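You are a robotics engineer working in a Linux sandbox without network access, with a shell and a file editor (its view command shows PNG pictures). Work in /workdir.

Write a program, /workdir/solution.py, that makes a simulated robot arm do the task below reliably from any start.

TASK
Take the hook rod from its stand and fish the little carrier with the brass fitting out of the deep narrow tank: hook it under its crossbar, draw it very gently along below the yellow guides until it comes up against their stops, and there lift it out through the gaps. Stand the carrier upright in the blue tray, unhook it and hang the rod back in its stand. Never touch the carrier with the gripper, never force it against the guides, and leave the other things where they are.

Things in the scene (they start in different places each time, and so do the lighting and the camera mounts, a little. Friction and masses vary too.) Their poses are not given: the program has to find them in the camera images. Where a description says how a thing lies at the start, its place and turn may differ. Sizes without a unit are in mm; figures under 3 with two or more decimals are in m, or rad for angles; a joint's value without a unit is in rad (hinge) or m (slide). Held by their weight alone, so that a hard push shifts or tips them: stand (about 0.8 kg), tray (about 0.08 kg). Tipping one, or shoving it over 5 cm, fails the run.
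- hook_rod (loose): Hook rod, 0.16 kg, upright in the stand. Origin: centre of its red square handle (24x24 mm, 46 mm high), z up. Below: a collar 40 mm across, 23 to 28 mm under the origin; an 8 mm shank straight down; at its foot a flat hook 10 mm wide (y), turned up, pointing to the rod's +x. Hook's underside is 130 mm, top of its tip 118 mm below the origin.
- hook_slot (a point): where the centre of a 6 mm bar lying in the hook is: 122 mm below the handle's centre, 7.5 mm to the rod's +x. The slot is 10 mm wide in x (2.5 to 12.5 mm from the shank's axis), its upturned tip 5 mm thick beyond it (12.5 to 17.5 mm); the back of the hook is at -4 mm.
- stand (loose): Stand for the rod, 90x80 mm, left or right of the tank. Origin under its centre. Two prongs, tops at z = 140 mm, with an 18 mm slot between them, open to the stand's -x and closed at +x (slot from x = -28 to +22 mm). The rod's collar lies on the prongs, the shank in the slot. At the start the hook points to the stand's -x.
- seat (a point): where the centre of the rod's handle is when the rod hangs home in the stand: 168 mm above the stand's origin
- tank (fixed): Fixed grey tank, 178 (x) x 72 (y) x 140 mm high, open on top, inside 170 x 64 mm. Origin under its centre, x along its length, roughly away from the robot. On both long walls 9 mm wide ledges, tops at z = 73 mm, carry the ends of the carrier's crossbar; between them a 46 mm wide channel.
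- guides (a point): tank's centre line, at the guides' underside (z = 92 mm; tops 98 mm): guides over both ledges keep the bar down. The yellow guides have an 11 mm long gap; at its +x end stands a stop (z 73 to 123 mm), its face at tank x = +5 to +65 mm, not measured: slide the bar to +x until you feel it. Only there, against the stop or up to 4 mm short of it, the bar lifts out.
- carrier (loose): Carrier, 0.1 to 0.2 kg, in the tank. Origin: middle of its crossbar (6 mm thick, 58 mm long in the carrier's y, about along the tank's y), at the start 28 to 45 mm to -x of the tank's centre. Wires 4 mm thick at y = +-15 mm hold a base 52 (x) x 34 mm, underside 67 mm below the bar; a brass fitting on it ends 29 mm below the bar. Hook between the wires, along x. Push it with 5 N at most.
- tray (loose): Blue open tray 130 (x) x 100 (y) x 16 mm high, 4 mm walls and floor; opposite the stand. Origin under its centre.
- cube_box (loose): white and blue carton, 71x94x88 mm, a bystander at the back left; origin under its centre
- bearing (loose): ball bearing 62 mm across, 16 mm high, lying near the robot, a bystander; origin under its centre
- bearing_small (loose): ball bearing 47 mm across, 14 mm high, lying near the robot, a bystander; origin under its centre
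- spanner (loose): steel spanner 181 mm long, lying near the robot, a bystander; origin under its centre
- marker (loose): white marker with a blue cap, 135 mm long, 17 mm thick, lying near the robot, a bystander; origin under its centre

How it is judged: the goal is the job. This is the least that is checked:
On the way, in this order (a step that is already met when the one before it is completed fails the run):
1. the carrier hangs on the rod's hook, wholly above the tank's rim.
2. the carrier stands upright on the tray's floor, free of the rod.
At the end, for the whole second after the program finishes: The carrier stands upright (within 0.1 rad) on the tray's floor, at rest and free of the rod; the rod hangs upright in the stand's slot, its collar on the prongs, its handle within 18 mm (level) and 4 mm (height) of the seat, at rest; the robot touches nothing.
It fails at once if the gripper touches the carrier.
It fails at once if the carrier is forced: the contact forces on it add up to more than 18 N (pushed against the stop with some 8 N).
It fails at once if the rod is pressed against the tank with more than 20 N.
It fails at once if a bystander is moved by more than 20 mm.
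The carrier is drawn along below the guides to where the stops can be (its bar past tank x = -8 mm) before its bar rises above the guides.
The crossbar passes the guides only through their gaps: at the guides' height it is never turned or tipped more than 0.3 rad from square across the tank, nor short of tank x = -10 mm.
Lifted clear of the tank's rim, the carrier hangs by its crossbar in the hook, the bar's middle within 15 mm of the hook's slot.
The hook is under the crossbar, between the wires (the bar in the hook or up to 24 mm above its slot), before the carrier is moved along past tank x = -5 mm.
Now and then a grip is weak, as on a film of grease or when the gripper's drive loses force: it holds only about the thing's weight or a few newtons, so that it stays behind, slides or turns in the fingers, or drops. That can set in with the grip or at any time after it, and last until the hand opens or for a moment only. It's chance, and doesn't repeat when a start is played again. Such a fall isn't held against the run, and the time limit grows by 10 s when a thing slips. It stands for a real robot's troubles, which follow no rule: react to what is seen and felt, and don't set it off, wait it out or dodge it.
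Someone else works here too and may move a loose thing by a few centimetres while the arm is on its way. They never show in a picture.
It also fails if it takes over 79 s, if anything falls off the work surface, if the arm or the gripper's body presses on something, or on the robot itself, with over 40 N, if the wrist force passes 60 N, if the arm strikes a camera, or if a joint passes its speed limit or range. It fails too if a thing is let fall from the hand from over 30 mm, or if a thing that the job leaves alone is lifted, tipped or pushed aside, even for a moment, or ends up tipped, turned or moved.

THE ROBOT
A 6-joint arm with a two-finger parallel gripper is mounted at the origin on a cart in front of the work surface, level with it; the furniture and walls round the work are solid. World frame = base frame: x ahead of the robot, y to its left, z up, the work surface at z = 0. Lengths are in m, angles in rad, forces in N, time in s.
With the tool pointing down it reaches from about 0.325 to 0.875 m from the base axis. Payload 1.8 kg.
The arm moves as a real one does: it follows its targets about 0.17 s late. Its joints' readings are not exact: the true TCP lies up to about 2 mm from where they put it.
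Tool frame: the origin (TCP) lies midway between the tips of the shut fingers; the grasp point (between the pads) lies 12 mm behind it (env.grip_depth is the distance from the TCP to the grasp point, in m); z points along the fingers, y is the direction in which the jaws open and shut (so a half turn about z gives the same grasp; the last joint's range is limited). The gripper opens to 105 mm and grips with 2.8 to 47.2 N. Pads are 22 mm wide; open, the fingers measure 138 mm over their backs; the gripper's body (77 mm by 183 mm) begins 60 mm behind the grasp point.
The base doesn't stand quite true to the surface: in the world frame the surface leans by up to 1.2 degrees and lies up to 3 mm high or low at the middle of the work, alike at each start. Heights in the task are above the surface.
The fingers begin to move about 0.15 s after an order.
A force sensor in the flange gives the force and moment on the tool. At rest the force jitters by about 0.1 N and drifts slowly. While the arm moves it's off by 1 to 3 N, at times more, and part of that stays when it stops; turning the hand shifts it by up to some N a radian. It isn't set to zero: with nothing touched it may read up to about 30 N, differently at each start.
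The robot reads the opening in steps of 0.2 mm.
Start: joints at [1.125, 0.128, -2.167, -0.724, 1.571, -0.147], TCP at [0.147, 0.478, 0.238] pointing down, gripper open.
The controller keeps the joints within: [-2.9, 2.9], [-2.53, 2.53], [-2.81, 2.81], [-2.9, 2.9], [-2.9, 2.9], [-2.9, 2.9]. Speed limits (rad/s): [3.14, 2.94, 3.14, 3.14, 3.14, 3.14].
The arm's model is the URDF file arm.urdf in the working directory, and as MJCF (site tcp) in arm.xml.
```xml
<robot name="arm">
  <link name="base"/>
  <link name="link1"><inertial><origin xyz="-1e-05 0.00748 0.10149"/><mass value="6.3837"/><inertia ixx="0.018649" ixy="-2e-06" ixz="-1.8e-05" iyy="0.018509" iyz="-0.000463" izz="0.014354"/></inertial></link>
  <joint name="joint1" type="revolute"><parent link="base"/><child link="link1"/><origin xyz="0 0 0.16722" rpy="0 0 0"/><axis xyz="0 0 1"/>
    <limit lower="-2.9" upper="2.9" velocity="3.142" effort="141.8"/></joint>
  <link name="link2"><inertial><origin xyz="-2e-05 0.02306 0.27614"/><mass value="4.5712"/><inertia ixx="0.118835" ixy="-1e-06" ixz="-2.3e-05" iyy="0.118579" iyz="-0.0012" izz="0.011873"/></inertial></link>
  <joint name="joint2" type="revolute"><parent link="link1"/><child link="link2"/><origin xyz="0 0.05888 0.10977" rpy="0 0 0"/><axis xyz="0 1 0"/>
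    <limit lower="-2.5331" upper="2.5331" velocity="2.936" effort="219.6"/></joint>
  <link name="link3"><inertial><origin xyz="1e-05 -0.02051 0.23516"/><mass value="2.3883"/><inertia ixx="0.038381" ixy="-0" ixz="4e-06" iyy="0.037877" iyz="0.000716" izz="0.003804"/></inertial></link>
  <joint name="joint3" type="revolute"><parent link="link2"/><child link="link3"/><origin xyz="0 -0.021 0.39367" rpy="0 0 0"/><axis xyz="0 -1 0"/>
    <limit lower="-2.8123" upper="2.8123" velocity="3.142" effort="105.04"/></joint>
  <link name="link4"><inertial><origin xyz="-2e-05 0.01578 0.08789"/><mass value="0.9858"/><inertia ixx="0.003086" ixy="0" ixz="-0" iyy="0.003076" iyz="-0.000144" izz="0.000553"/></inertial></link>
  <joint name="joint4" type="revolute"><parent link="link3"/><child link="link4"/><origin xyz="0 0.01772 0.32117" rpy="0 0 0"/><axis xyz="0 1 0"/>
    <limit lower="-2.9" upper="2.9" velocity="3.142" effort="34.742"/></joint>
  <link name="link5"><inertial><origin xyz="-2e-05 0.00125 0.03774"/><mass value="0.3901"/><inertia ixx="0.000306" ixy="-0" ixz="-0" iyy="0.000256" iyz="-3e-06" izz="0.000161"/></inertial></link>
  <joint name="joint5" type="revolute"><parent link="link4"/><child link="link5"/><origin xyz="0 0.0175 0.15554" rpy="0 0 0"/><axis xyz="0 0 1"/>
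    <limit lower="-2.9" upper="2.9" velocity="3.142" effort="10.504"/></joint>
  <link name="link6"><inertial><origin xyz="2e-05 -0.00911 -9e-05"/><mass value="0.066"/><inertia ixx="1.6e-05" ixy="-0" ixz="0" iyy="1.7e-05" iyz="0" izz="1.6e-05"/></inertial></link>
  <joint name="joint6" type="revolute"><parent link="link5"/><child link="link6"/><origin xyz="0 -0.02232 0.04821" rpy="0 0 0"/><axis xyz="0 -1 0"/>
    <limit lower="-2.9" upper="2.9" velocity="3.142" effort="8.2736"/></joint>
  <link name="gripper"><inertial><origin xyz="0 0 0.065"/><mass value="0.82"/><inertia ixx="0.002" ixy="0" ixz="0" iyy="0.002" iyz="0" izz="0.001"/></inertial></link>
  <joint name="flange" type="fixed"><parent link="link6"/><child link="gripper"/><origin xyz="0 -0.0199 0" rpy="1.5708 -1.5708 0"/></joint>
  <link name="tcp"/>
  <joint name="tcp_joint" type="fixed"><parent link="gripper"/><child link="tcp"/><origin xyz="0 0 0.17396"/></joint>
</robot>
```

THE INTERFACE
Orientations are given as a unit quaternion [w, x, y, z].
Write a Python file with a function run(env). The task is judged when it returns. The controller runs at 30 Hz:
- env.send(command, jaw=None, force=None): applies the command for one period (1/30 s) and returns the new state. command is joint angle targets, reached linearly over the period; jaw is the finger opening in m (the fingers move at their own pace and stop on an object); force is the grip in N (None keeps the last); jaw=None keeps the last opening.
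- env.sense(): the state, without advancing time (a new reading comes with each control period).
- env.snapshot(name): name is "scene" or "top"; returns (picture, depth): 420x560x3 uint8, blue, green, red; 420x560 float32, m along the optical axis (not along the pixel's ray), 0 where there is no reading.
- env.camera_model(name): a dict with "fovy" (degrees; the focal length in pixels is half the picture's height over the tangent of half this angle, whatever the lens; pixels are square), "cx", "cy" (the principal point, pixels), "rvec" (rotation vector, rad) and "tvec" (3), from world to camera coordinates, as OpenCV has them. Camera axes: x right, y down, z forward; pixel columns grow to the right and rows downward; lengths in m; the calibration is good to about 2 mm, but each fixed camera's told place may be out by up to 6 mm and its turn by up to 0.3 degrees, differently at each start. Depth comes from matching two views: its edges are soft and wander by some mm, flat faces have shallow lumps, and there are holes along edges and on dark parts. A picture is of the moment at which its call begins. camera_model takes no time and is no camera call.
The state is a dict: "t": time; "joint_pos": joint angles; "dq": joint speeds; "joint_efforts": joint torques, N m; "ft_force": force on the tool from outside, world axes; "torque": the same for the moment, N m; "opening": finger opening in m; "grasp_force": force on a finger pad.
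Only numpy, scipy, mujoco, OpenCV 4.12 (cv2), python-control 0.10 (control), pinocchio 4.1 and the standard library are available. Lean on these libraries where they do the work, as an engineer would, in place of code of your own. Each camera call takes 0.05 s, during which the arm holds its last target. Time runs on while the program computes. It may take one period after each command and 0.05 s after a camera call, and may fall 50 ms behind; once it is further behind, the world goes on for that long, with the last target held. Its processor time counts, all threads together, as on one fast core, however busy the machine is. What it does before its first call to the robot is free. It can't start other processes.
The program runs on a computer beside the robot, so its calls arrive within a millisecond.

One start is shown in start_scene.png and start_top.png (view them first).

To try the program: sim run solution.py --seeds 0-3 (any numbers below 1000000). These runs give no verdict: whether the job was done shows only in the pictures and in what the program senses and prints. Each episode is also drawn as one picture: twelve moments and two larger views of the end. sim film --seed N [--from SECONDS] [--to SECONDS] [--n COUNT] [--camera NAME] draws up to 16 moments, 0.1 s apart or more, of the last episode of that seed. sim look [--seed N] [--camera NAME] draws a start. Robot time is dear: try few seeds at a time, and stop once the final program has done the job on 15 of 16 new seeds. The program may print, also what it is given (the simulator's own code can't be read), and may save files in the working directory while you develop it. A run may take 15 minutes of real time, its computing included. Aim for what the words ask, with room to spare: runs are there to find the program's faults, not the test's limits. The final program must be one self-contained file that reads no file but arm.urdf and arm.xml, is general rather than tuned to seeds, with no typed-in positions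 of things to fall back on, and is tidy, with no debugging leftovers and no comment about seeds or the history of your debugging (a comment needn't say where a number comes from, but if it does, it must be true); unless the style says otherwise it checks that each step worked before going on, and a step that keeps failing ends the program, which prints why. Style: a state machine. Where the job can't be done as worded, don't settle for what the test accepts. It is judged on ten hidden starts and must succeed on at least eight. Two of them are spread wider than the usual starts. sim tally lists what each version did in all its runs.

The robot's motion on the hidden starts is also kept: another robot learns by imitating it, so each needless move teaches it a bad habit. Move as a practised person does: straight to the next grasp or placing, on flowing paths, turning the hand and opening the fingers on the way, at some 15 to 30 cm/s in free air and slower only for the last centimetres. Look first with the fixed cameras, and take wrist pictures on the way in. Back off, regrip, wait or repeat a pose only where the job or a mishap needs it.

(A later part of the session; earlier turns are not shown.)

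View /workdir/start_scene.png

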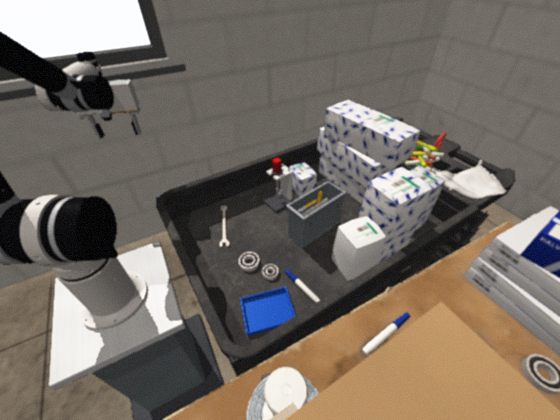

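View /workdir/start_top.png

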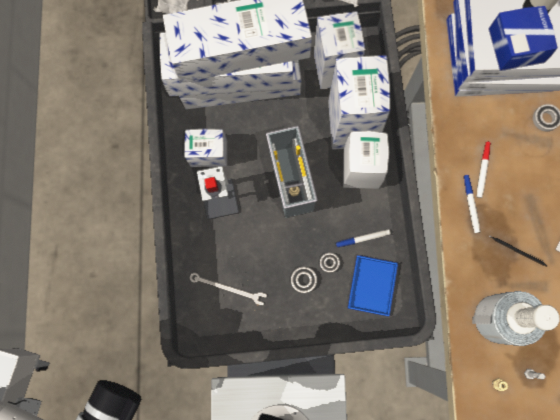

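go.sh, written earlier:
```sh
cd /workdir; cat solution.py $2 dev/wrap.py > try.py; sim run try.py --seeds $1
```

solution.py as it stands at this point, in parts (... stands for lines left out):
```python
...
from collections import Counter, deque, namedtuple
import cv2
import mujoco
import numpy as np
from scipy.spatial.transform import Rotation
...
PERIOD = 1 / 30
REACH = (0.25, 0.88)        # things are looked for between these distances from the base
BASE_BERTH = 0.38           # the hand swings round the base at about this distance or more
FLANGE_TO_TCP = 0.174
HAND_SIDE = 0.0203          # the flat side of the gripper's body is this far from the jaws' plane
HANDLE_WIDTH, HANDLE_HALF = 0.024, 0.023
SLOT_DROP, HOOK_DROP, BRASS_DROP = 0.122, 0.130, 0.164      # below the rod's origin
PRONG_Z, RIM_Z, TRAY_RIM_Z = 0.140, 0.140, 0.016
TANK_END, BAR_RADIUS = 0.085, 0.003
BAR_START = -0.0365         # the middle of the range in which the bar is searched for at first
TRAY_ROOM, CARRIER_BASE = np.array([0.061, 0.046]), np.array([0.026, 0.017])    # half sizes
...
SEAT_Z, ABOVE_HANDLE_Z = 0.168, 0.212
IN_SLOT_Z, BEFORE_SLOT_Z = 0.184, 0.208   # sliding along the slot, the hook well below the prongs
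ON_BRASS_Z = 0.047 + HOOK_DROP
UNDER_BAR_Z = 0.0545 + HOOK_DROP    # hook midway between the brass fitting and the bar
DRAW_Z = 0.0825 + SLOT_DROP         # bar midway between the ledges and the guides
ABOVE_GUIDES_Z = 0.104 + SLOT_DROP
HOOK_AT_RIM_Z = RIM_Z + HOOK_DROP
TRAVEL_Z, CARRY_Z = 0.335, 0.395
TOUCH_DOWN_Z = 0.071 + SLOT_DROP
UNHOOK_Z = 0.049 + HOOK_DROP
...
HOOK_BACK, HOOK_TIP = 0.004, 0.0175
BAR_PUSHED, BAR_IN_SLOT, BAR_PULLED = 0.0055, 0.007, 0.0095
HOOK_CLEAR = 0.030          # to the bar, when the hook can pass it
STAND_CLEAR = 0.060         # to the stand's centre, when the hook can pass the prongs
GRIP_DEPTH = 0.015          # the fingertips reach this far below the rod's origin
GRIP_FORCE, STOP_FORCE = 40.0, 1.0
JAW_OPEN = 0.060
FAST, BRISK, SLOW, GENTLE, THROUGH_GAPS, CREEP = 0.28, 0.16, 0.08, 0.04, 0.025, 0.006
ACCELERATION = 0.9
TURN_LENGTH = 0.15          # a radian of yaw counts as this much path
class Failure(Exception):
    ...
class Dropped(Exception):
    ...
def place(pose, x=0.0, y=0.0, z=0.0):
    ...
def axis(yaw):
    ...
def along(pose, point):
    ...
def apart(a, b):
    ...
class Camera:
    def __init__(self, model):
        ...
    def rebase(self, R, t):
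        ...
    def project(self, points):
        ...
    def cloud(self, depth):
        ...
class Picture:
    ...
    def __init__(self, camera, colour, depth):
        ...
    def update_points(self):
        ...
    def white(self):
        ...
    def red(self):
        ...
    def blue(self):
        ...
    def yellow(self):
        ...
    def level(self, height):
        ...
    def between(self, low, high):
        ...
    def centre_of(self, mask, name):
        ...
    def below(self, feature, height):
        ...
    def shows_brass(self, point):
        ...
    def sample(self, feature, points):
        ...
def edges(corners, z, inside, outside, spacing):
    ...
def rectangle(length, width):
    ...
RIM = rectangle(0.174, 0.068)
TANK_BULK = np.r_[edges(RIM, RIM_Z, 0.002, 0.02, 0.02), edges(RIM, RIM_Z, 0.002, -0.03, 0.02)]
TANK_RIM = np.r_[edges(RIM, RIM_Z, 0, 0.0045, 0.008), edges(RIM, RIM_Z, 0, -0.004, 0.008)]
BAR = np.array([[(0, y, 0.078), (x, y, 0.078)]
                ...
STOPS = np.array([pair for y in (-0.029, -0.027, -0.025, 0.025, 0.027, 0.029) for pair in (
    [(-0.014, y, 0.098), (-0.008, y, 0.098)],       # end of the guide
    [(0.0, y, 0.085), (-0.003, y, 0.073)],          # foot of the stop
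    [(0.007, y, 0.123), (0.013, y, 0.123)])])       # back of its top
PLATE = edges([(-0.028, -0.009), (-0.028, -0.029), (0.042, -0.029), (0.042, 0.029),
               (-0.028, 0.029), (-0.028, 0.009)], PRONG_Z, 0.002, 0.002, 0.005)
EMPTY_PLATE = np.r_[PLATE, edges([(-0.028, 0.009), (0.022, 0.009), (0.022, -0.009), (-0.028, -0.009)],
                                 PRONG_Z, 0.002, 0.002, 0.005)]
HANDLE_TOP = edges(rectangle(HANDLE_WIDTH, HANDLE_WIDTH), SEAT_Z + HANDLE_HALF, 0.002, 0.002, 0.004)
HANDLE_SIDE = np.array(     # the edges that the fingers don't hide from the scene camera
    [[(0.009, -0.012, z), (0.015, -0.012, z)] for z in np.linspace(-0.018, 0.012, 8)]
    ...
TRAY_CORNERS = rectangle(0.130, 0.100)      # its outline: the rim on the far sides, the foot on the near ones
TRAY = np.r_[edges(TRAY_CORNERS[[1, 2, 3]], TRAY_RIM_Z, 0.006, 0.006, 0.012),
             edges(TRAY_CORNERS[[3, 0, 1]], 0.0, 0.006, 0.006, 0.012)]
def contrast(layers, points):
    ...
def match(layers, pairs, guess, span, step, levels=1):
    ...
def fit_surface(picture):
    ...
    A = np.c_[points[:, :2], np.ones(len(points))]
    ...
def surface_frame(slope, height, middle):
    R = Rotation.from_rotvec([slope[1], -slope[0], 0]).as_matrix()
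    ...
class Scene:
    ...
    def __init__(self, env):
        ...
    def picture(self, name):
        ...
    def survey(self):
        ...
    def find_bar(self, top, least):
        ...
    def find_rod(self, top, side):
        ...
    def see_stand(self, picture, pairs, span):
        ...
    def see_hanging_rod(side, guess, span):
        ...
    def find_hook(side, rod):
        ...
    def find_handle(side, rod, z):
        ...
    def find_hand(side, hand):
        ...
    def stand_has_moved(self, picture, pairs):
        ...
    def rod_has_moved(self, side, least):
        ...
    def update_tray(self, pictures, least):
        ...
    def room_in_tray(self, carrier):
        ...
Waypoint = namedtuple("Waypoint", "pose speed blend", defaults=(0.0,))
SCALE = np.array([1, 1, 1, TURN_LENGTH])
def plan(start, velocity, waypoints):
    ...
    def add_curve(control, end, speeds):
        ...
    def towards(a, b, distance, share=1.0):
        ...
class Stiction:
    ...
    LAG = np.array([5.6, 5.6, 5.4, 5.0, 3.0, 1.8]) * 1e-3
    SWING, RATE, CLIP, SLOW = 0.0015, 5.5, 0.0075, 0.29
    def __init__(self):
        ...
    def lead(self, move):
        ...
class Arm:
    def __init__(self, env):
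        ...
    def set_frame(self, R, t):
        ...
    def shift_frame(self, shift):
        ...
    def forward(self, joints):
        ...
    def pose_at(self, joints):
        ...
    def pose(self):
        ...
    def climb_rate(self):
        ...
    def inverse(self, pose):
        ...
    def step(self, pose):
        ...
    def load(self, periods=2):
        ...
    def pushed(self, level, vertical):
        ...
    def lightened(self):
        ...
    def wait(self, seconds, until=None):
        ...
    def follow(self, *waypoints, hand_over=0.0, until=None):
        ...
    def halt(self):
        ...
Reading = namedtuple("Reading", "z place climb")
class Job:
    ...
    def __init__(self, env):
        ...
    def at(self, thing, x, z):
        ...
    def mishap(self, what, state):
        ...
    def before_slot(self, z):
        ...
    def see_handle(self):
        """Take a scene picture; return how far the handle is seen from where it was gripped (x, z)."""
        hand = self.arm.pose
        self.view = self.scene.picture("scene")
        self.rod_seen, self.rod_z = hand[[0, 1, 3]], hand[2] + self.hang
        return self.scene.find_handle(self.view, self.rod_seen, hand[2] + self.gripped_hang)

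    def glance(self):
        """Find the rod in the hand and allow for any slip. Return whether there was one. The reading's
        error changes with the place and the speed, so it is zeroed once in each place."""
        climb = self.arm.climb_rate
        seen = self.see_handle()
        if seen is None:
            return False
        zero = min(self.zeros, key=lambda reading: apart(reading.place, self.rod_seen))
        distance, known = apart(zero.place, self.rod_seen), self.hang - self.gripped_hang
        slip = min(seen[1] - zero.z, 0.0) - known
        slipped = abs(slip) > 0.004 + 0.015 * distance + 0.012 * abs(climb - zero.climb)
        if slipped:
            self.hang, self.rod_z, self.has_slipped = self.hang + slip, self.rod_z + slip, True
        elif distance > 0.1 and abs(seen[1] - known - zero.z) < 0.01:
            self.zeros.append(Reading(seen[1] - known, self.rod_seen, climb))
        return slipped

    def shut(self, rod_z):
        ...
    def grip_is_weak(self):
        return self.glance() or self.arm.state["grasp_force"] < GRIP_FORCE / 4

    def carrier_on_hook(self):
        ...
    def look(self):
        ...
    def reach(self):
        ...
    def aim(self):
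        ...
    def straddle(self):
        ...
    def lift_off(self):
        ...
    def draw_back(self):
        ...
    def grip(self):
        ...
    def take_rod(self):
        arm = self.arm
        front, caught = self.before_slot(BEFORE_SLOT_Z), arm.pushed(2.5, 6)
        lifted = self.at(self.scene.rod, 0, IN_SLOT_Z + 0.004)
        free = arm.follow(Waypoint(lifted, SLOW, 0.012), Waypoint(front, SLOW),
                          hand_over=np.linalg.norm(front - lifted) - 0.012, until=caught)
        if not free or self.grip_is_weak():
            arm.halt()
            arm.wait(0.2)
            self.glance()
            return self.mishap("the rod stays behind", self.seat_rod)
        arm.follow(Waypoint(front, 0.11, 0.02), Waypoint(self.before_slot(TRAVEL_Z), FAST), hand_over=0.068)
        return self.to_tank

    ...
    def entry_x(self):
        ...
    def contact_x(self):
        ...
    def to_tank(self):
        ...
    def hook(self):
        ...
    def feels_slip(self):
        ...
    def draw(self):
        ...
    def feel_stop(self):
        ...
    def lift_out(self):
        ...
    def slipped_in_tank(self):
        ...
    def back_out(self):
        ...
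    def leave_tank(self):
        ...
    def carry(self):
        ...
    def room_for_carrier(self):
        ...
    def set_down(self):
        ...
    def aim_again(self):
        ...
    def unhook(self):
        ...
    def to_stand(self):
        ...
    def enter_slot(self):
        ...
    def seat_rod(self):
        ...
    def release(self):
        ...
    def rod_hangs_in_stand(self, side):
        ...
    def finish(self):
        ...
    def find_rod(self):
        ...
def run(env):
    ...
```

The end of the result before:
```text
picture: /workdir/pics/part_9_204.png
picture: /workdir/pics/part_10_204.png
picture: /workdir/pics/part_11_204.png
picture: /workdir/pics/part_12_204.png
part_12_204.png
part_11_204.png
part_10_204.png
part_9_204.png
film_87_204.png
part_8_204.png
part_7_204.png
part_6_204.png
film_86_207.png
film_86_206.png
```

```bash
cd /workdir; cat > dev/df.py <<'E'
import cv2,numpy as np
P=[('pics/part_7_204.png','pics/part_10_204.png'),('pics/part_8_204.png','pics/part_11_204.png'),('dev/pics/part_0_204.png','pics/part_12_204.png'),('pics/part_6_204.png','pics/part_9_204.png')]
rows=[]
for a,b in P:
    A,B=cv2.imread(a),cv2.imread(b)
    ra,rb=[],[]
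    for i in range(16):
        y,x=divmod(i,4)
        ta,tb=(I[y*225:(y+1)*225,x*300:(x+1)*300] for I in (A,B))
        def red(t):
            t=t.astype(float);r=np.maximum(t[...,2]-np.maximum(t[...,0],t[...,1])-15,0);r[:, :120]=0;r[:,190:]=0;r[:25]=0;r[165:]=0
            yy,xx=np.mgrid[:225,:300];return (r*xx).sum()/r.sum(),(r*yy).sum()/r.sum()
        (xa,ya),(xb,yb)=red(ta),red(tb)
        print(a[-10:],i,'%.2f %.2f'%(xa-xb,ya-yb),np.abs(ta.astype(int)-tb).mean().round(2))
        cx,cy=int(xb),int(yb)
        c=lambda t:cv2.resize(t[cy-15:cy+30,cx-12:cx+12],None,fx=4,fy=4,interpolation=cv2.INTER_CUBIC)
        ra.append(c(ta));rb.append(c(tb))
    rows+=[np.hstack(ra),np.hstack(rb)]
cv2.imwrite('dev/d.png',np.vstack(rows))
E
python dev/df.py
```

View /workdir/dev/d.png

```text
_7_204.png 0 -0.00 0.01 0.06
_7_204.png 1 0.24 0.35 0.06
_7_204.png 2 0.17 0.21 0.05
_7_204.png 3 0.22 0.42 0.24
_7_204.png 4 0.08 0.08 0.24
_7_204.png 5 -0.06 -0.34 0.25
_7_204.png 6 0.87 1.13 0.31
_7_204.png 7 -0.18 -0.26 0.39
_7_204.png 8 0.00 0.45 0.63
_7_204.png 9 0.24 0.94 0.55
_7_204.png 10 -0.24 0.22 0.34
_7_204.png 11 -0.38 -0.36 0.45
_7_204.png 12 -0.55 -0.55 0.55
_7_204.png 13 -0.33 -0.15 0.61
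_7_204.png 14 -0.13 -0.55 0.64
_7_204.png 15 0.27 0.52 0.47
_8_204.png 0 0.27 0.52 0.47
_8_204.png 1 0.19 1.28 0.31
_8_204.png 2 -0.34 0.48 0.25
_8_204.png 3 0.56 2.45 0.17
_8_204.png 4 -0.12 0.83 0.26
_8_204.png 5 0.16 2.01 0.25
_8_204.png 6 -0.13 0.75 0.2
_8_204.png 7 -0.30 -0.03 0.16
_8_204.png 8 -0.28 0.50 0.17
_8_204.png 9 -0.20 0.61 0.17
_8_204.png 10 -0.13 1.04 0.47
_8_204.png 11 0.08 1.62 0.41
_8_204.png 12 -0.10 0.98 0.72
_8_204.png 13 -0.07 0.76 1.4
_8_204.png 14 -0.34 0.85 1.49
_8_204.png 15 -0.84 2.49 2.36
_0_204.png 0 -0.84 2.49 2.36
_0_204.png 1 -0.39 2.79 3.47
_0_204.png 2 0.06 1.99 2.76
_0_204.png 3 0.19 1.10 1.02
_0_204.png 4 -0.05 0.99 0.82
_0_204.png 5 -0.07 0.64 0.64
_0_204.png 6 -0.44 0.48 0.86
_0_204.png 7 -0.60 0.01 1.08
_0_204.png 8 -0.16 -0.81 2.09
_0_204.png 9 -0.42 -0.88 1.94
_0_204.png 10 -0.35 -0.48 1.3
_0_204.png 11 0.07 0.43 1.01
_0_204.png 12 -0.37 -0.53 0.83
_0_204.png 13 0.27 1.42 0.73
_0_204.png 14 0.54 1.82 0.78
_0_204.png 15 0.21 0.64 0.57
_6_204.png 0 0.13 0.98 0.81
_6_204.png 1 0.21 0.64 0.57
_6_204.png 2 0.63 0.83 0.54
_6_204.png 3 -0.10 -0.48 0.47
_6_204.png 4 0.17 0.05 0.47
_6_204.png 5 0.15 0.29 0.37
_6_204.png 6 -0.12 -1.04 0.21
_6_204.png 7 0.38 -0.19 0.79
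_6_204.png 8 0.26 -0.47 0.99
_6_204.png 9 0.61 0.46 0.76
_6_204.png 10 0.41 0.01 0.39
_6_204.png 11 0.46 0.01 0.26
_6_204.png 12 0.44 0.15 0.39
_6_204.png 13 0.44 -0.05 0.6
_6_204.png 14 0.47 0.01 0.61
_6_204.png 15 0.47 0.01 0.61
```

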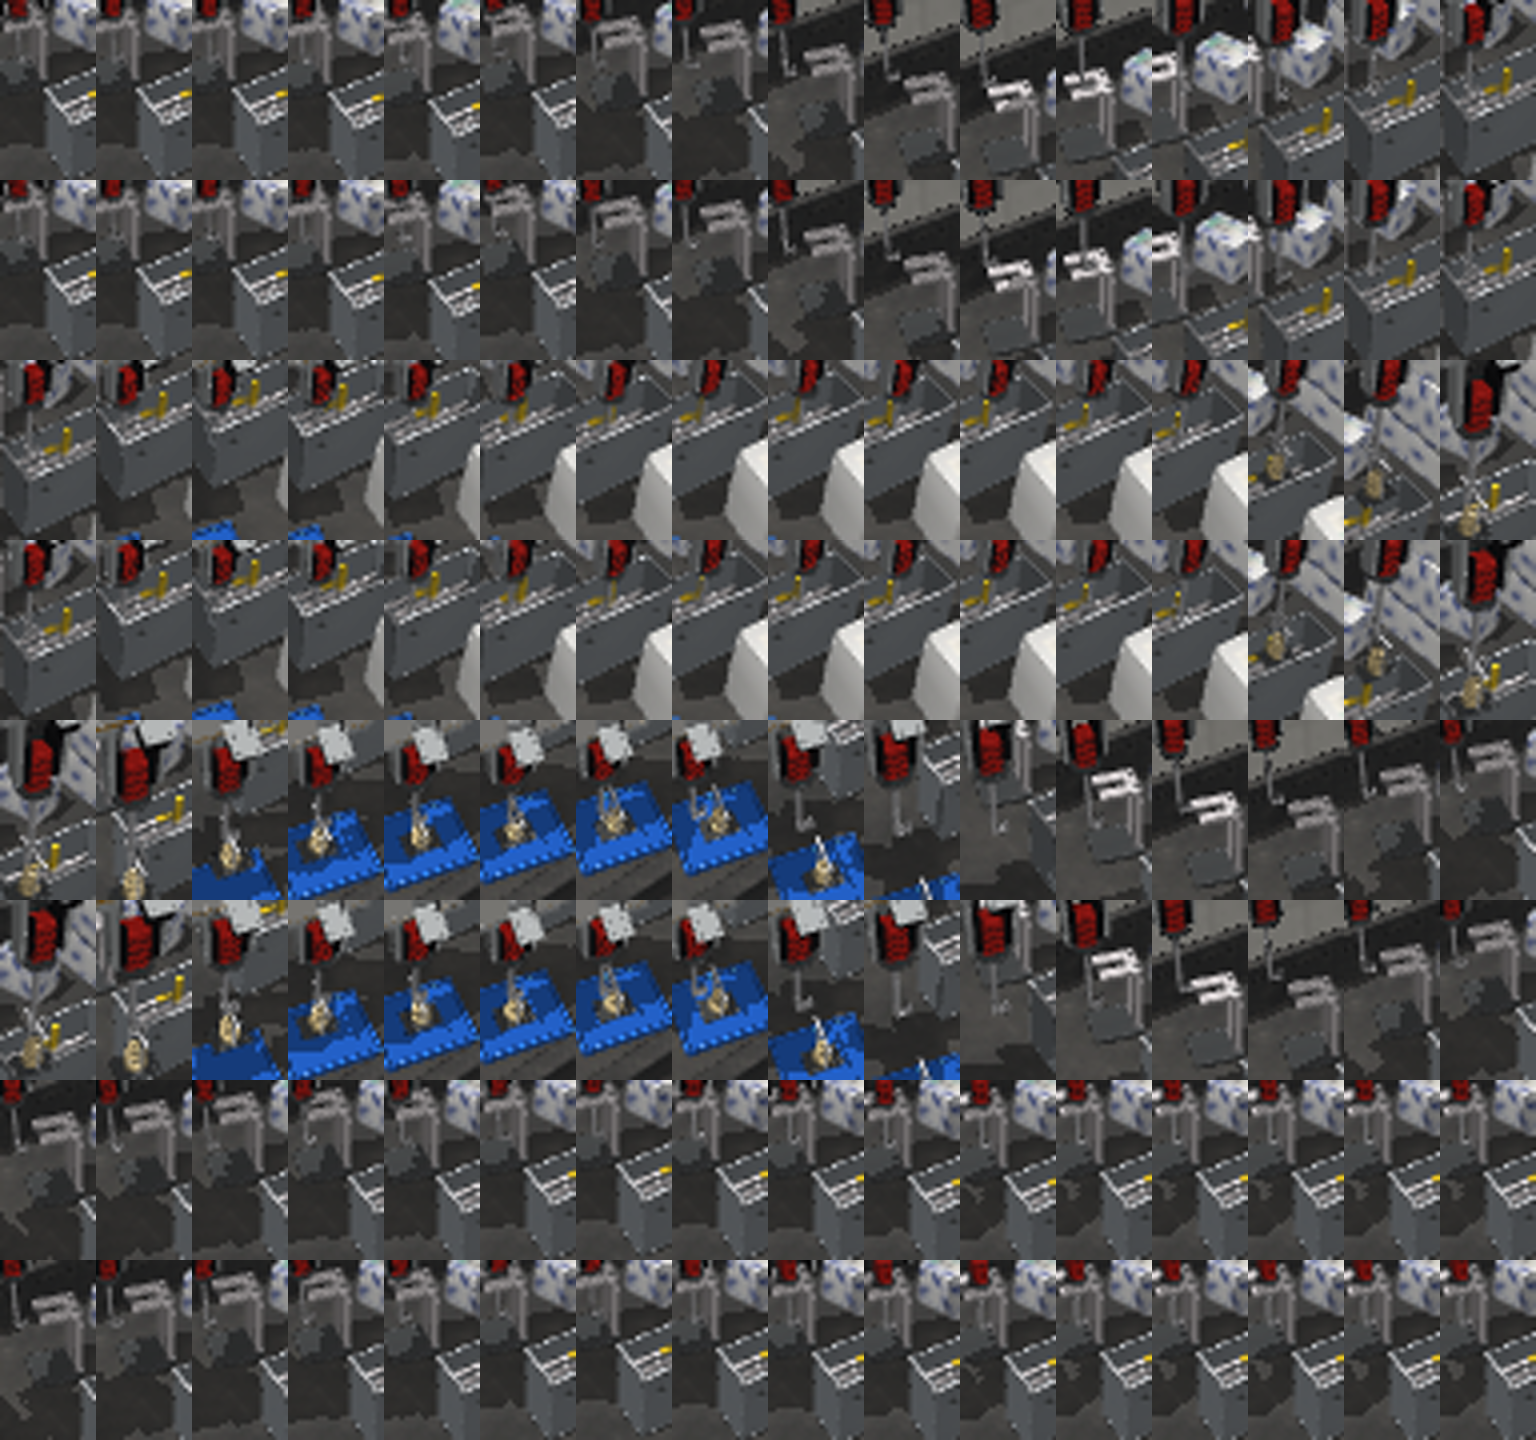

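```bash
cd /workdir/dev; cat wrap.py; ls -lt log_*.pkl | head -12
```

```text

class _Log:
    def __init__(s,env): s.env=env; s.grip_depth=env.grip_depth; s.states=[]; s.snaps=[]; s.notes=[]
    def sense(s): return s.env.sense()
    def camera_model(s,n): return s.env.camera_model(n)
    def send(s,q,jaw=None,force=None):
        r=s.env.send(q,jaw=jaw,force=force); s.states.append(dict(r,cmd=np.array(q))); return r
    def snapshot(s,n):
        st=s.env.sense(); r=s.env.snapshot(n); s.snaps.append((n,st,r,s.notes[-1][1] if s.notes else '')); return r
    def note(s,l,x=None): s.notes.append((s.env.sense()['t'],l,x))
_run=run
def run(env):
    import pickle
    L=_Log(env)
    try: _run(L)
    finally:
        m={n:env.camera_model(n) for n in ('top','scene')}
        k=int(abs(m['top']['tvec'][0])*1e6); print('log',k)
        pickle.dump(dict(states=L.states,snaps=L.snaps[:28],notes=L.notes,m=m),open(f'/workdir/dev/log_{k}.pkl','wb'))
np.set_printoptions(precision=4,suppress=True)
def _tag(n):
    f=getattr(Job,n)
    def g(self,*a):
        self.arm.env.note(n, dict(R=self.arm.R,t=self.arm.t,hang=self.hang,cams={k:(c.R,c.t) for k,c in self.scene.cameras.items()},**{k:v for k,v in vars(self.scene).items() if k not in('env','cameras')}) if hasattr(self.arm,'R') else None)
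        return f(self,*a)
    g.__name__=n; setattr(Job,n,g)
for _n in 'look reach aim straddle draw_back grip take_rod to_tank hook draw feel_stop lift_out slipped_in_tank back_out leave_tank carry set_down aim_again unhook to_stand enter_slot seat_rod release finish find_rod'.split():
    if hasattr(Job,_n): _tag(_n)
_g=Job.see_handle; _G=[]
def _glance(self):
    s=_g(self)
    _G.append('%.1f:'%self.arm.state['t']+('none' if s is None else '%.0f/%.0f(%.0f)'%(*((s-self.handle_bias)*1e3),self.hang*1e3))); return s
Job.see_handle=_glance
_l=Job.lift_out
def lift_out(self):
    s=self.scene; print('tank',s.tank,'stand',s.stand,'tray',s.tray,'bar %.3f stop %.3f side %s felt %+.1f weight %.1f'%(s.bar_x,s.stop_x,s.hook_side,1e3*(along(s.tank,self.arm.target)-self.contact_x()),self.unloaded-self.arm.load(35)[2])); return _l(self)
Job.lift_out=lift_out
_run2=run
def run(env):
    try: _run2(env)
    finally: print(*_G)

_p=Arm.pushed;_M={}
def _pushed(self,level,vertical):
    f=_p(self,level,vertical);zero=self.load(8);import sys;n=sys._getframe(1).f_code.co_name
    def g():
        r=np.array([apart(self.load(),zero)/level,abs(self.load()[2]-zero[2])/vertical]);_M[n]=np.maximum(_M.get(n,0),r);return f()
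    return g
Arm.pushed=_pushed
_run3=run
def run(env):
    try:_run3(env)
    finally: print('guards',*['%s %.1f/%.1f'%(k,*v) for k,v in _M.items()])
-rw-r--r-- 1 agent agent 31577606 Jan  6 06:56 log_39317.pkl
-rw-r--r-- 1 agent agent 46504285 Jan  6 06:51 log_15408.pkl
-rw-r--r-- 1 agent agent 36549220 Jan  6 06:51 log_26847.pkl
-rw-r--r-- 1 agent agent 31574323 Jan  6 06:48 log_65899.pkl
-rw-r--r-- 1 agent agent 31569633 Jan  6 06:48 log_34042.pkl
-rw-r--r-- 1 agent agent 34884077 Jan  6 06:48 log_13416.pkl
-rw-r--r-- 1 agent agent 34880794 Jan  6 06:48 log_54657.pkl
-rw-r--r-- 1 agent agent 31574274 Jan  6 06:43 log_15299.pkl
-rw-r--r-- 1 agent agent 41611632 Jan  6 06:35 log_52413.pkl
-rw-r--r-- 1 agent agent 31581186 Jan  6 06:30 log_24074.pkl
-rw-r--r-- 1 agent agent 34903785 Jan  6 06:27 log_24388.pkl
-rw-r--r-- 1 agent agent 34906424 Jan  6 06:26 log_24696.pkl
```

```bash
cd /workdir; cat > dev/sag.py <<'E'
# dev only: the rod is 3.5 mm lower in the hand than the program believes
_gr=Job.grip
def grip(self):
    r=_gr(self); self.hang+=.0035; self.gripped_hang+=.0035; return r
Job.grip=grip
E
cd dev; sh go.sh 204 dev/sag.py
cd ..; python - <<'E'
s=open('solution.py').read()
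def rep(a,b):
    global s
    assert s.count(a)==1,a
    s=s.replace(a,b)
rep('''    def glance(self):
''','''    def glance(self, tolerance=0.004):
''')
rep("abs(slip) > 0.004 + 0.015","abs(slip) > tolerance + 0.015")
rep('''- 0.003)
        self.glance()
        if scene.stand_has_moved''','''- 0.003)
        self.glance(tolerance=0.0)      # even a small slip would press the collar on the prongs
        if scene.stand_has_moved''')
open('solution.py','w').write(s)
E
cd dev; sh go.sh 204 dev/sag.py
```

```text
seed 204: ran (22.3 s, 0.08 s of it while the program computed)
  peaks (forces smoothed over 0.04 s; joint_speed as a share of its limit): {'wrist_N': 10.42, 'joint_speed': 0.36}
  printed:
    tank [ 0.6208 -0.0871  0.0375] stand [ 0.5714  0.1143 -0.2   ] tray [ 0.4492 -0.2266 -0.15  ] bar -0.035 stop 0.016 side 1 felt +2.8 weight 1.7
    The carrier stands in the tray and the rod hangs in its stand.
    log 39317
    3.7:6/1(15) 4.2:0/-3(19) 6.2:-4/-3(19) 8.4:-3/-2(19) 11.2:-4/-3(19) 13.1:-5/-3(19) 14.8:-4/-1(19) 15.7:-4/0(19) 16.6:-3/-1(19) 18.4:0/-3(19) 18.9:-1/-4(19)
    guards straddle 0.1/0.1 take_rod 0.1/0.4 hook 0.2/0.2 draw 0.1/0.5 lift_out 0.4/0.3 set_down 0.2/0.3 enter_slot 0.1/0.2 seat_rod 0.1/0.1
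seed 204 drawn, picture: /workdir/pics/film_88_204.png
1 run
seed 204: ran (22.12 s, 0.11 s of it while the program computed)
  peaks (forces smoothed over 0.04 s; joint_speed as a share of its limit): {'wrist_N': 4.89, 'joint_speed': 0.36}
  printed:
    tank [ 0.6208 -0.0871  0.0375] stand [ 0.5714  0.1143 -0.2   ] tray [ 0.4492 -0.2266 -0.15  ] bar -0.035 stop 0.016 side 1 felt +2.2 weight 1.7
    The carrier stands in the tray and the rod hangs in its stand.
    log 39317
    3.8:5/1(15) 4.2:0/-3(19) 6.2:-4/-3(19) 8.5:-3/-2(19) 11.1:-4/-3(19) 13.1:-5/-3(19) 14.8:-3/-1(19) 15.6:-4/0(19) 16.5:-4/-1(19) 18.3:-1/-4(19) 18.8:-1/-4(19)
    guards straddle 0.1/0.1 take_rod 0.1/0.4 hook 0.2/0.2 draw 0.1/0.5 lift_out 0.3/0.2 set_down 0.2/0.4 enter_slot 0.1/0.3 seat_rod 0.1/0.1
seed 204 drawn, picture: /workdir/pics/film_89_204.png
1 run
```

```bash
cd /workdir; awk 'length>120' solution.py; python -m pyflakes solution.py; sim run solution.py --seeds 300-307
```

```text
seed 300: ran (21.61 s, 0.09 s of it while the program computed)
  peaks (forces smoothed over 0.04 s; joint_speed as a share of its limit): {'wrist_N': 4.61, 'joint_speed': 0.45}; upsets: ['tray was moved 15 mm at 7.4 s']
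  printed:
    The carrier stands in the tray and the rod hangs in its stand.
seed 301: ran (23.37 s, 0.08 s of it while the program computed)
  peaks (forces smoothed over 0.04 s; joint_speed as a share of its limit): {'wrist_N': 4.69, 'joint_speed': 0.41}; upsets: ['tray was moved 23 mm at 10.2 s']
  printed:
    The carrier stands in the tray and the rod hangs in its stand.
seed 302: ran (23.14 s, 0.11 s of it while the program computed)
  peaks (forces smoothed over 0.04 s; joint_speed as a share of its limit): {'wrist_N': 4.85, 'joint_speed': 0.38}; upsets: ['tray was moved 35 mm at 7.4 s']
  printed:
    The carrier stands in the tray and the rod hangs in its stand.
seed 303: ran (22.74 s, 0.06 s of it while the program computed)
  peaks (forces smoothed over 0.04 s; joint_speed as a share of its limit): {'wrist_N': 4.78, 'joint_speed': 0.3}
  printed:
    The carrier stands in the tray and the rod hangs in its stand.
seed 304: ran (22.06 s, 0.11 s of it while the program computed)
  peaks (forces smoothed over 0.04 s; joint_speed as a share of its limit): {'wrist_N': 4.93, 'joint_speed': 0.35}
  printed:
    The carrier stands in the tray and the rod hangs in its stand.
seed 305: ran (22.77 s, 0.12 s of it while the program computed)
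  peaks (forces smoothed over 0.04 s; joint_speed as a share of its limit): {'wrist_N': 4.65, 'joint_speed': 0.35}; upsets: ['tray was moved 32 mm at 7.2 s']
  printed:
    The carrier stands in the tray and the rod hangs in its stand.
seed 306: ran (23.07 s)
  peaks (forces smoothed over 0.04 s; joint_speed as a share of its limit): {'wrist_N': 5.04, 'joint_speed': 0.36}; upsets: ['tray was moved 31 mm at 1.7 s']
  printed:
    The carrier stands in the tray and the rod hangs in its stand.
seed 307: ran (22.11 s, 0.09 s of it while the program computed)
  peaks (forces smoothed over 0.04 s; joint_speed as a share of its limit): {'wrist_N': 4.79, 'joint_speed': 0.34}
  printed:
    The carrier stands in the tray and the rod hangs in its stand.
seed 300 drawn, picture: /workdir/pics/film_97_300.png
seed 301 drawn, picture: /workdir/pics/film_97_301.png
seed 302 drawn, picture: /workdir/pics/film_97_302.png
seed 303 drawn, picture: /workdir/pics/film_97_303.png
seed 304 drawn, picture: /workdir/pics/film_97_304.png
seed 305 drawn, picture: /workdir/pics/film_97_305.png
seed 306 drawn, picture: /workdir/pics/film_97_306.png
seed 307 drawn, picture: /workdir/pics/film_97_307.png
8 run
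```

```bash
cd /workdir; sim run solution.py --seeds 308-315
```

```text
seed 308: ran (23.32 s, 0.11 s of it while the program computed)
  peaks (forces smoothed over 0.04 s; joint_speed as a share of its limit): {'wrist_N': 5.11, 'joint_speed': 0.35}; upsets: ['tray was moved 21 mm at 7.3 s']
  printed:
    The carrier stands in the tray and the rod hangs in its stand.
seed 309: ran (21.32 s, 0.07 s of it while the program computed)
  peaks (forces smoothed over 0.04 s; joint_speed as a share of its limit): {'wrist_N': 4.64, 'joint_speed': 0.38}
  printed:
    The carrier stands in the tray and the rod hangs in its stand.
seed 310: ran (21.57 s, 0.09 s of it while the program computed)
  peaks (forces smoothed over 0.04 s; joint_speed as a share of its limit): {'wrist_N': 4.86, 'joint_speed': 0.38}
  printed:
    The carrier stands in the tray and the rod hangs in its stand.
seed 311: ran (22.37 s, 0.09 s of it while the program computed)
  peaks (forces smoothed over 0.04 s; joint_speed as a share of its limit): {'wrist_N': 4.75, 'joint_speed': 0.4}
  printed:
    The carrier stands in the tray and the rod hangs in its stand.
seed 312: ran (22.17 s, 0.08 s of it while the program computed)
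  peaks (forces smoothed over 0.04 s; joint_speed as a share of its limit): {'wrist_N': 4.54, 'joint_speed': 0.41}; upsets: ['tray was moved 31 mm at 15.1 s']
  printed:
    The carrier stands in the tray and the rod hangs in its stand.
seed 313: ran (21.78 s, 0.05 s of it while the program computed)
  peaks (forces smoothed over 0.04 s; joint_speed as a share of its limit): {'wrist_N': 4.86, 'joint_speed': 0.41}; upsets: ['tray was moved 16 mm at 6.3 s']
  printed:
    The carrier stands in the tray and the rod hangs in its stand.
seed 314: ran (22.99 s, 0.11 s of it while the program computed)
  peaks (forces smoothed over 0.04 s; joint_speed as a share of its limit): {'wrist_N': 4.98, 'joint_speed': 0.39}; upsets: ['tray was moved 18 mm at 7.5 s']
  printed:
    The carrier stands in the tray and the rod hangs in its stand.
seed 315: ran (22.35 s, 0.13 s of it while the program computed)
  peaks (forces smoothed over 0.04 s; joint_speed as a share of its limit): {'wrist_N': 4.53, 'joint_speed': 0.35}
  printed:
    The carrier stands in the tray and the rod hangs in its stand.
seed 308 drawn, picture: /workdir/pics/film_105_308.png
seed 309 drawn, picture: /workdir/pics/film_105_309.png
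seed 310 drawn, picture: /workdir/pics/film_105_310.png
seed 311 drawn, picture: /workdir/pics/film_105_311.png
seed 312 drawn, picture: /workdir/pics/film_105_312.png
seed 313 drawn, picture: /workdir/pics/film_105_313.png
seed 314 drawn, picture: /workdir/pics/film_105_314.png
seed 315 drawn, picture: /workdir/pics/film_105_315.png
8 run
```

```bash
cd /workdir; python - <<'E'
import cv2,numpy as np,glob
for n,rg in enumerate((range(300,308),range(308,316))):
    T=[]
    for s in rg:
        I=cv2.imread(sorted(glob.glob(f'pics/film_*_{s}.png'))[-1])
        t=np.hstack([I[745:1045,130:460],I[770:1070,770:1070]]);t=cv2.resize(t,None,fx=1.35,fy=1.35,interpolation=cv2.INTER_CUBIC)
        cv2.putText(t,str(s),(5,22),0,.8,(0,255,255),2);T.append(t)
    cv2.imwrite(f'dev/end{n}.png',np.vstack([np.hstack(T[i:i+2]) for i in range(0,8,2)]))
E
sim tally | tail -25
```

View /workdir/dev/end0.png

View /workdir/dev/end1.png

```text
versions 1-7: 30 runs
version 8, try.py: 6 runs, on seeds 0-5; peak wrist force 54 N, highest fall 144 mm, largest shift of a thing to be left alone 0 mm
version 9, try.py: 4 runs, on seeds 0-2,4; peak wrist force 8 N, highest fall 5 mm, largest shift of a thing to be left alone 0 mm
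version 10, try.py: 1 runs, on seeds 6; peak wrist force 5 N, highest fall 4 mm, largest shift of a thing to be left alone 0 mm
version 11, dev/cap.py: 20 runs, on seeds 20-39; peak wrist force 0 N, highest fall 0 mm, largest shift of a thing to be left alone 0 mm
version 12, solution.py: 8 runs, on seeds 100-107; peak wrist force 44 N, highest fall 96 mm, largest shift of a thing to be left alone 3 mm
version 13, try.py: 3 runs, on seeds 100-101,104; peak wrist force 22 N, highest fall 4 mm, largest shift of a thing to be left alone 0 mm
version 14, try.py: 5 runs, on seeds 11,14,100-101,204; peak wrist force 5 N, highest fall 4 mm, largest shift of a thing to be left alone 0 mm
version 15, try.py: 2 runs, on seeds 1-2; peak wrist force 5 N, highest fall 4 mm, largest shift of a thing to be left alone 0 mm
version 16, solution.py: 8 runs, on seeds 200-207; peak wrist force 19 N, highest fall 4 mm, largest shift of a thing to be left alone 0 mm
version 17, try.py: 1 runs, on seeds 204; peak wrist force 10 N, highest fall 4 mm, largest shift of a thing to be left alone 0 mm
version 18, try.py: 1 runs, on seeds 204; peak wrist force 5 N, highest fall 4 mm, largest shift of a thing to be left alone 0 mm
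version 19, solution.py as it stands: 16 runs, on seeds 300-315; peak wrist force 5 N, highest fall 4 mm, largest shift of a thing to be left alone 0 mm
```

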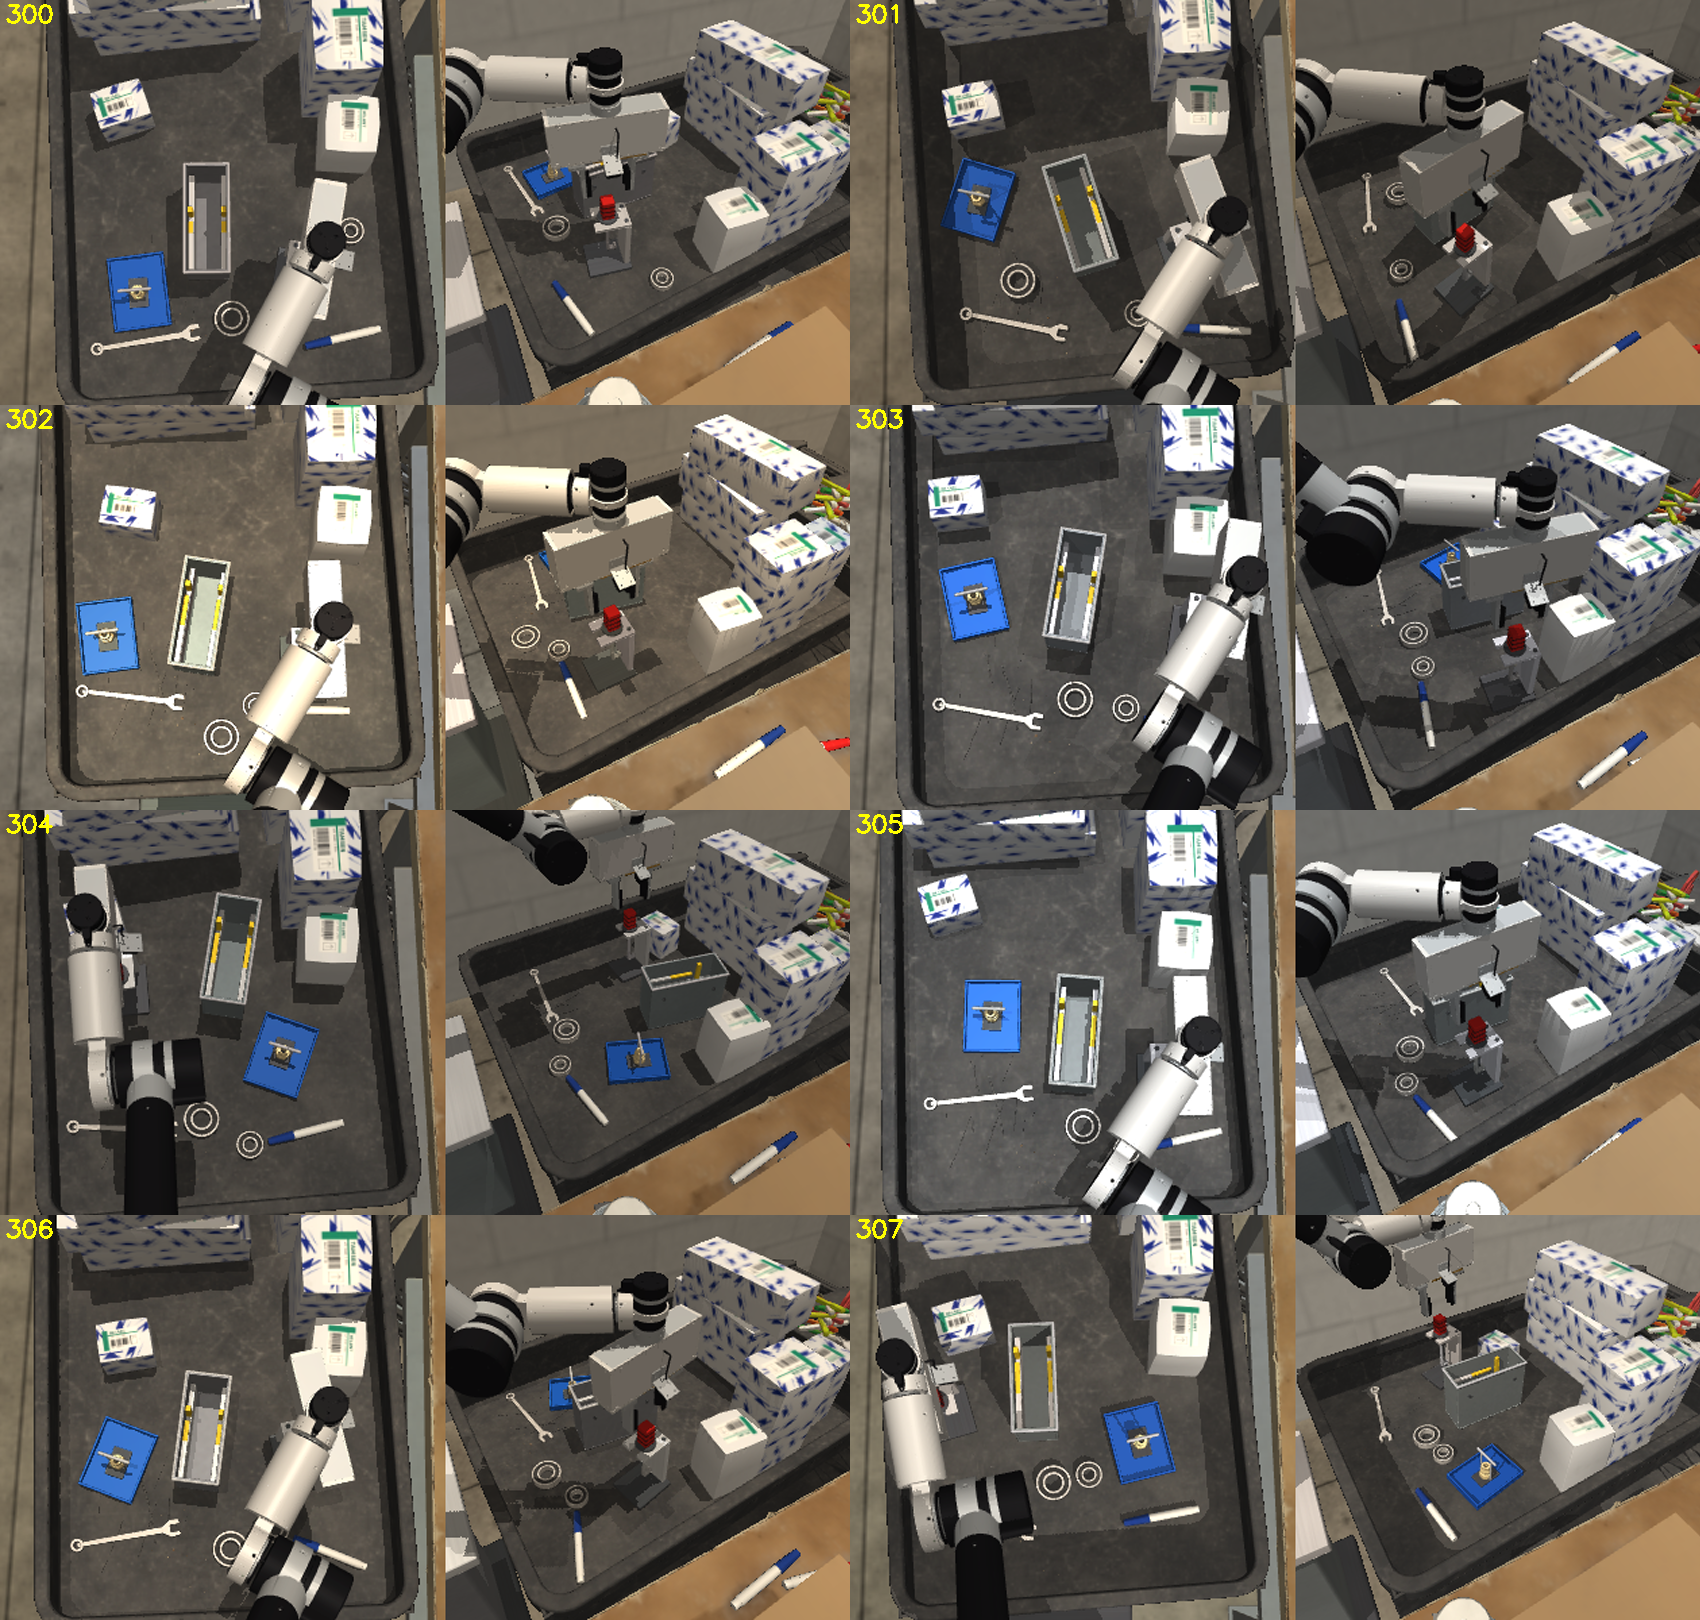

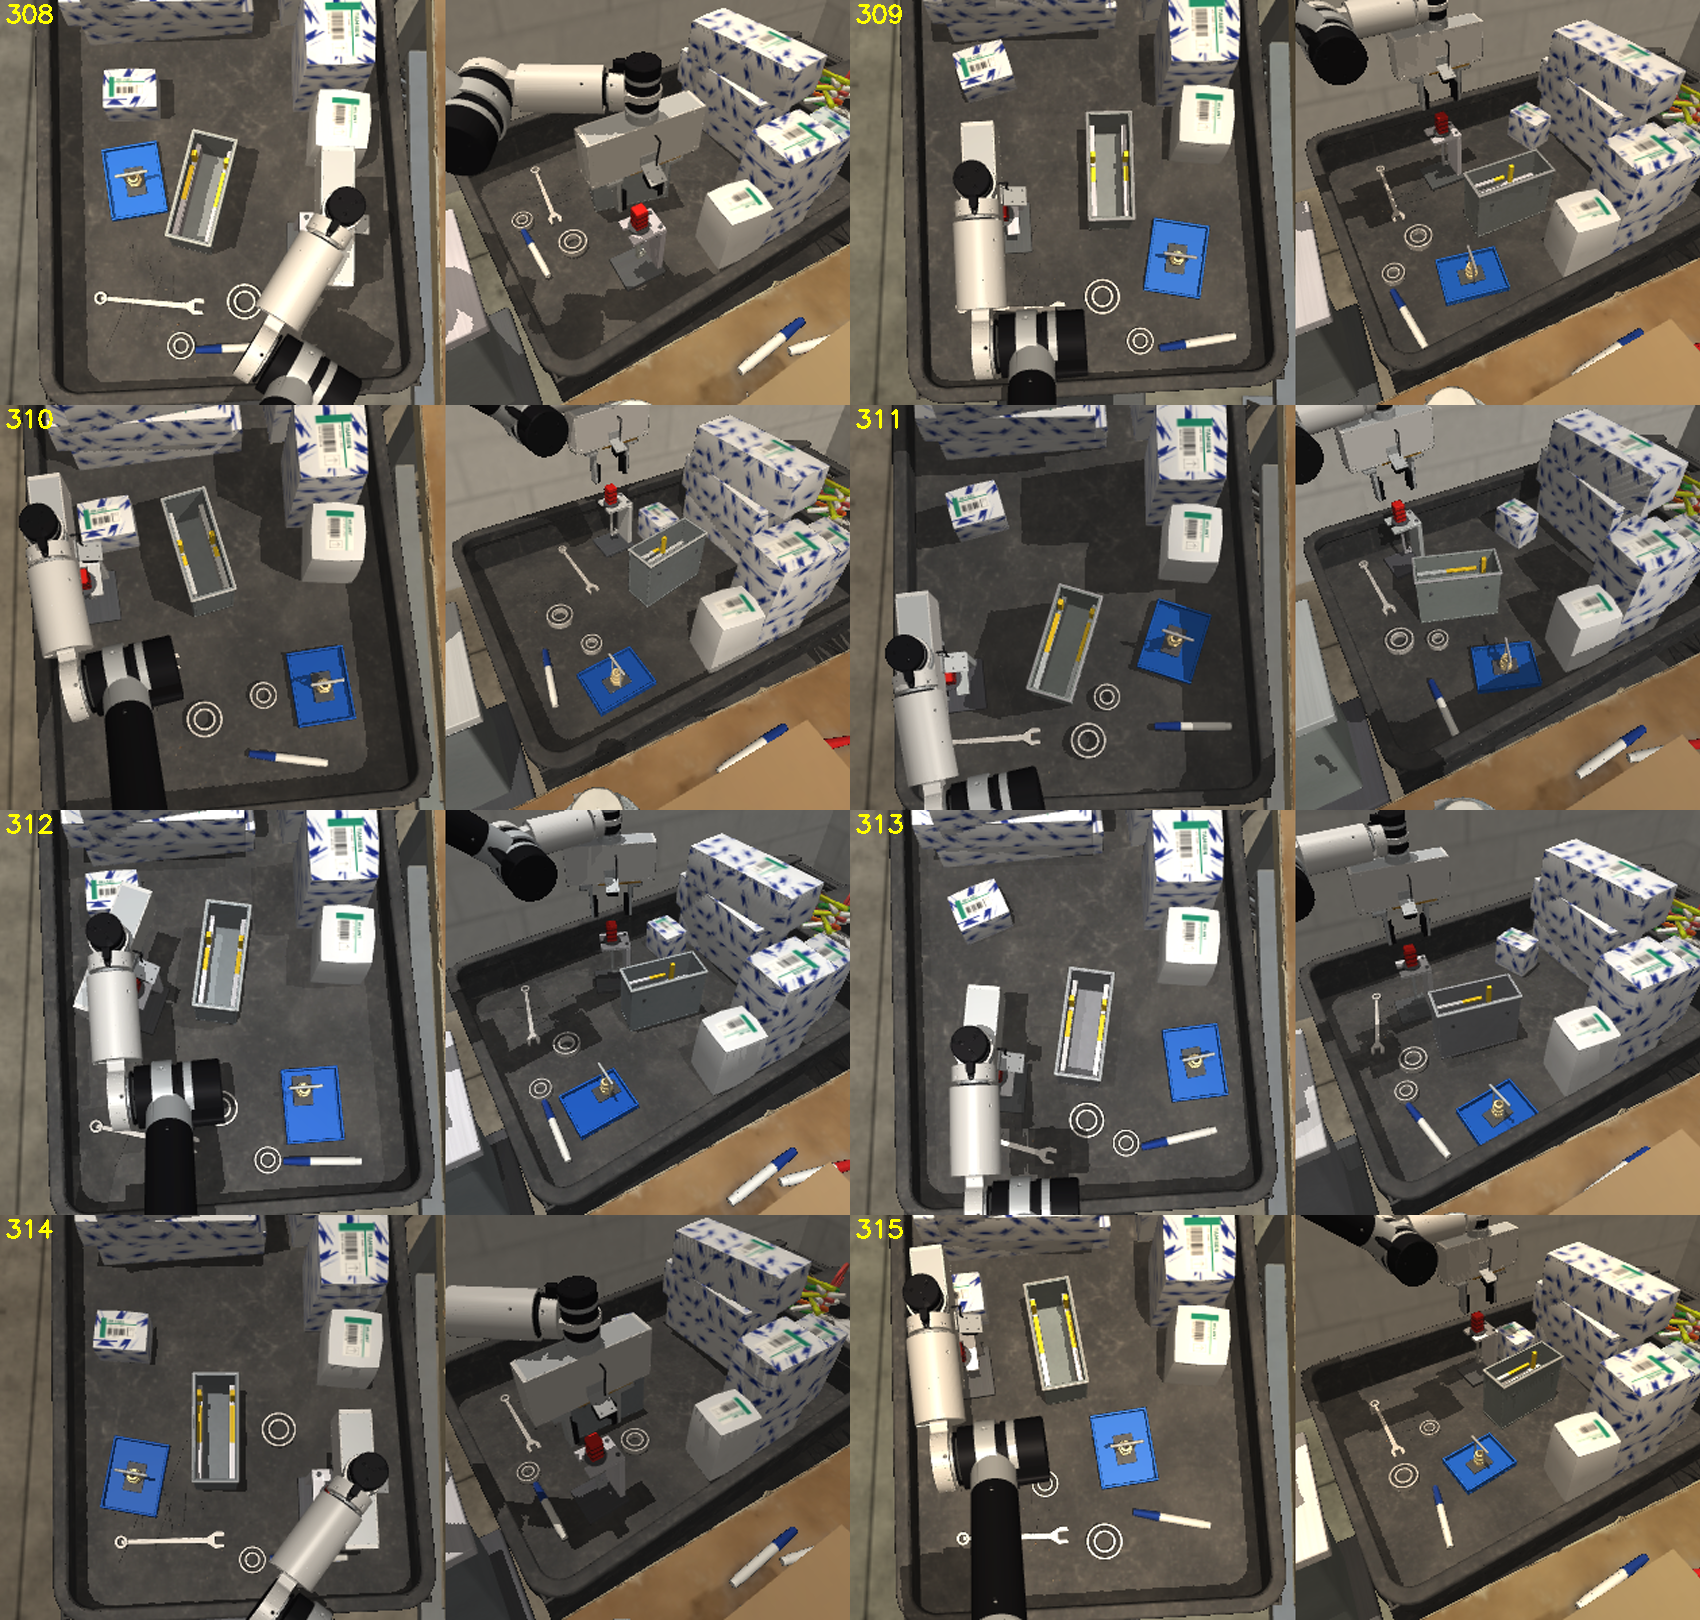

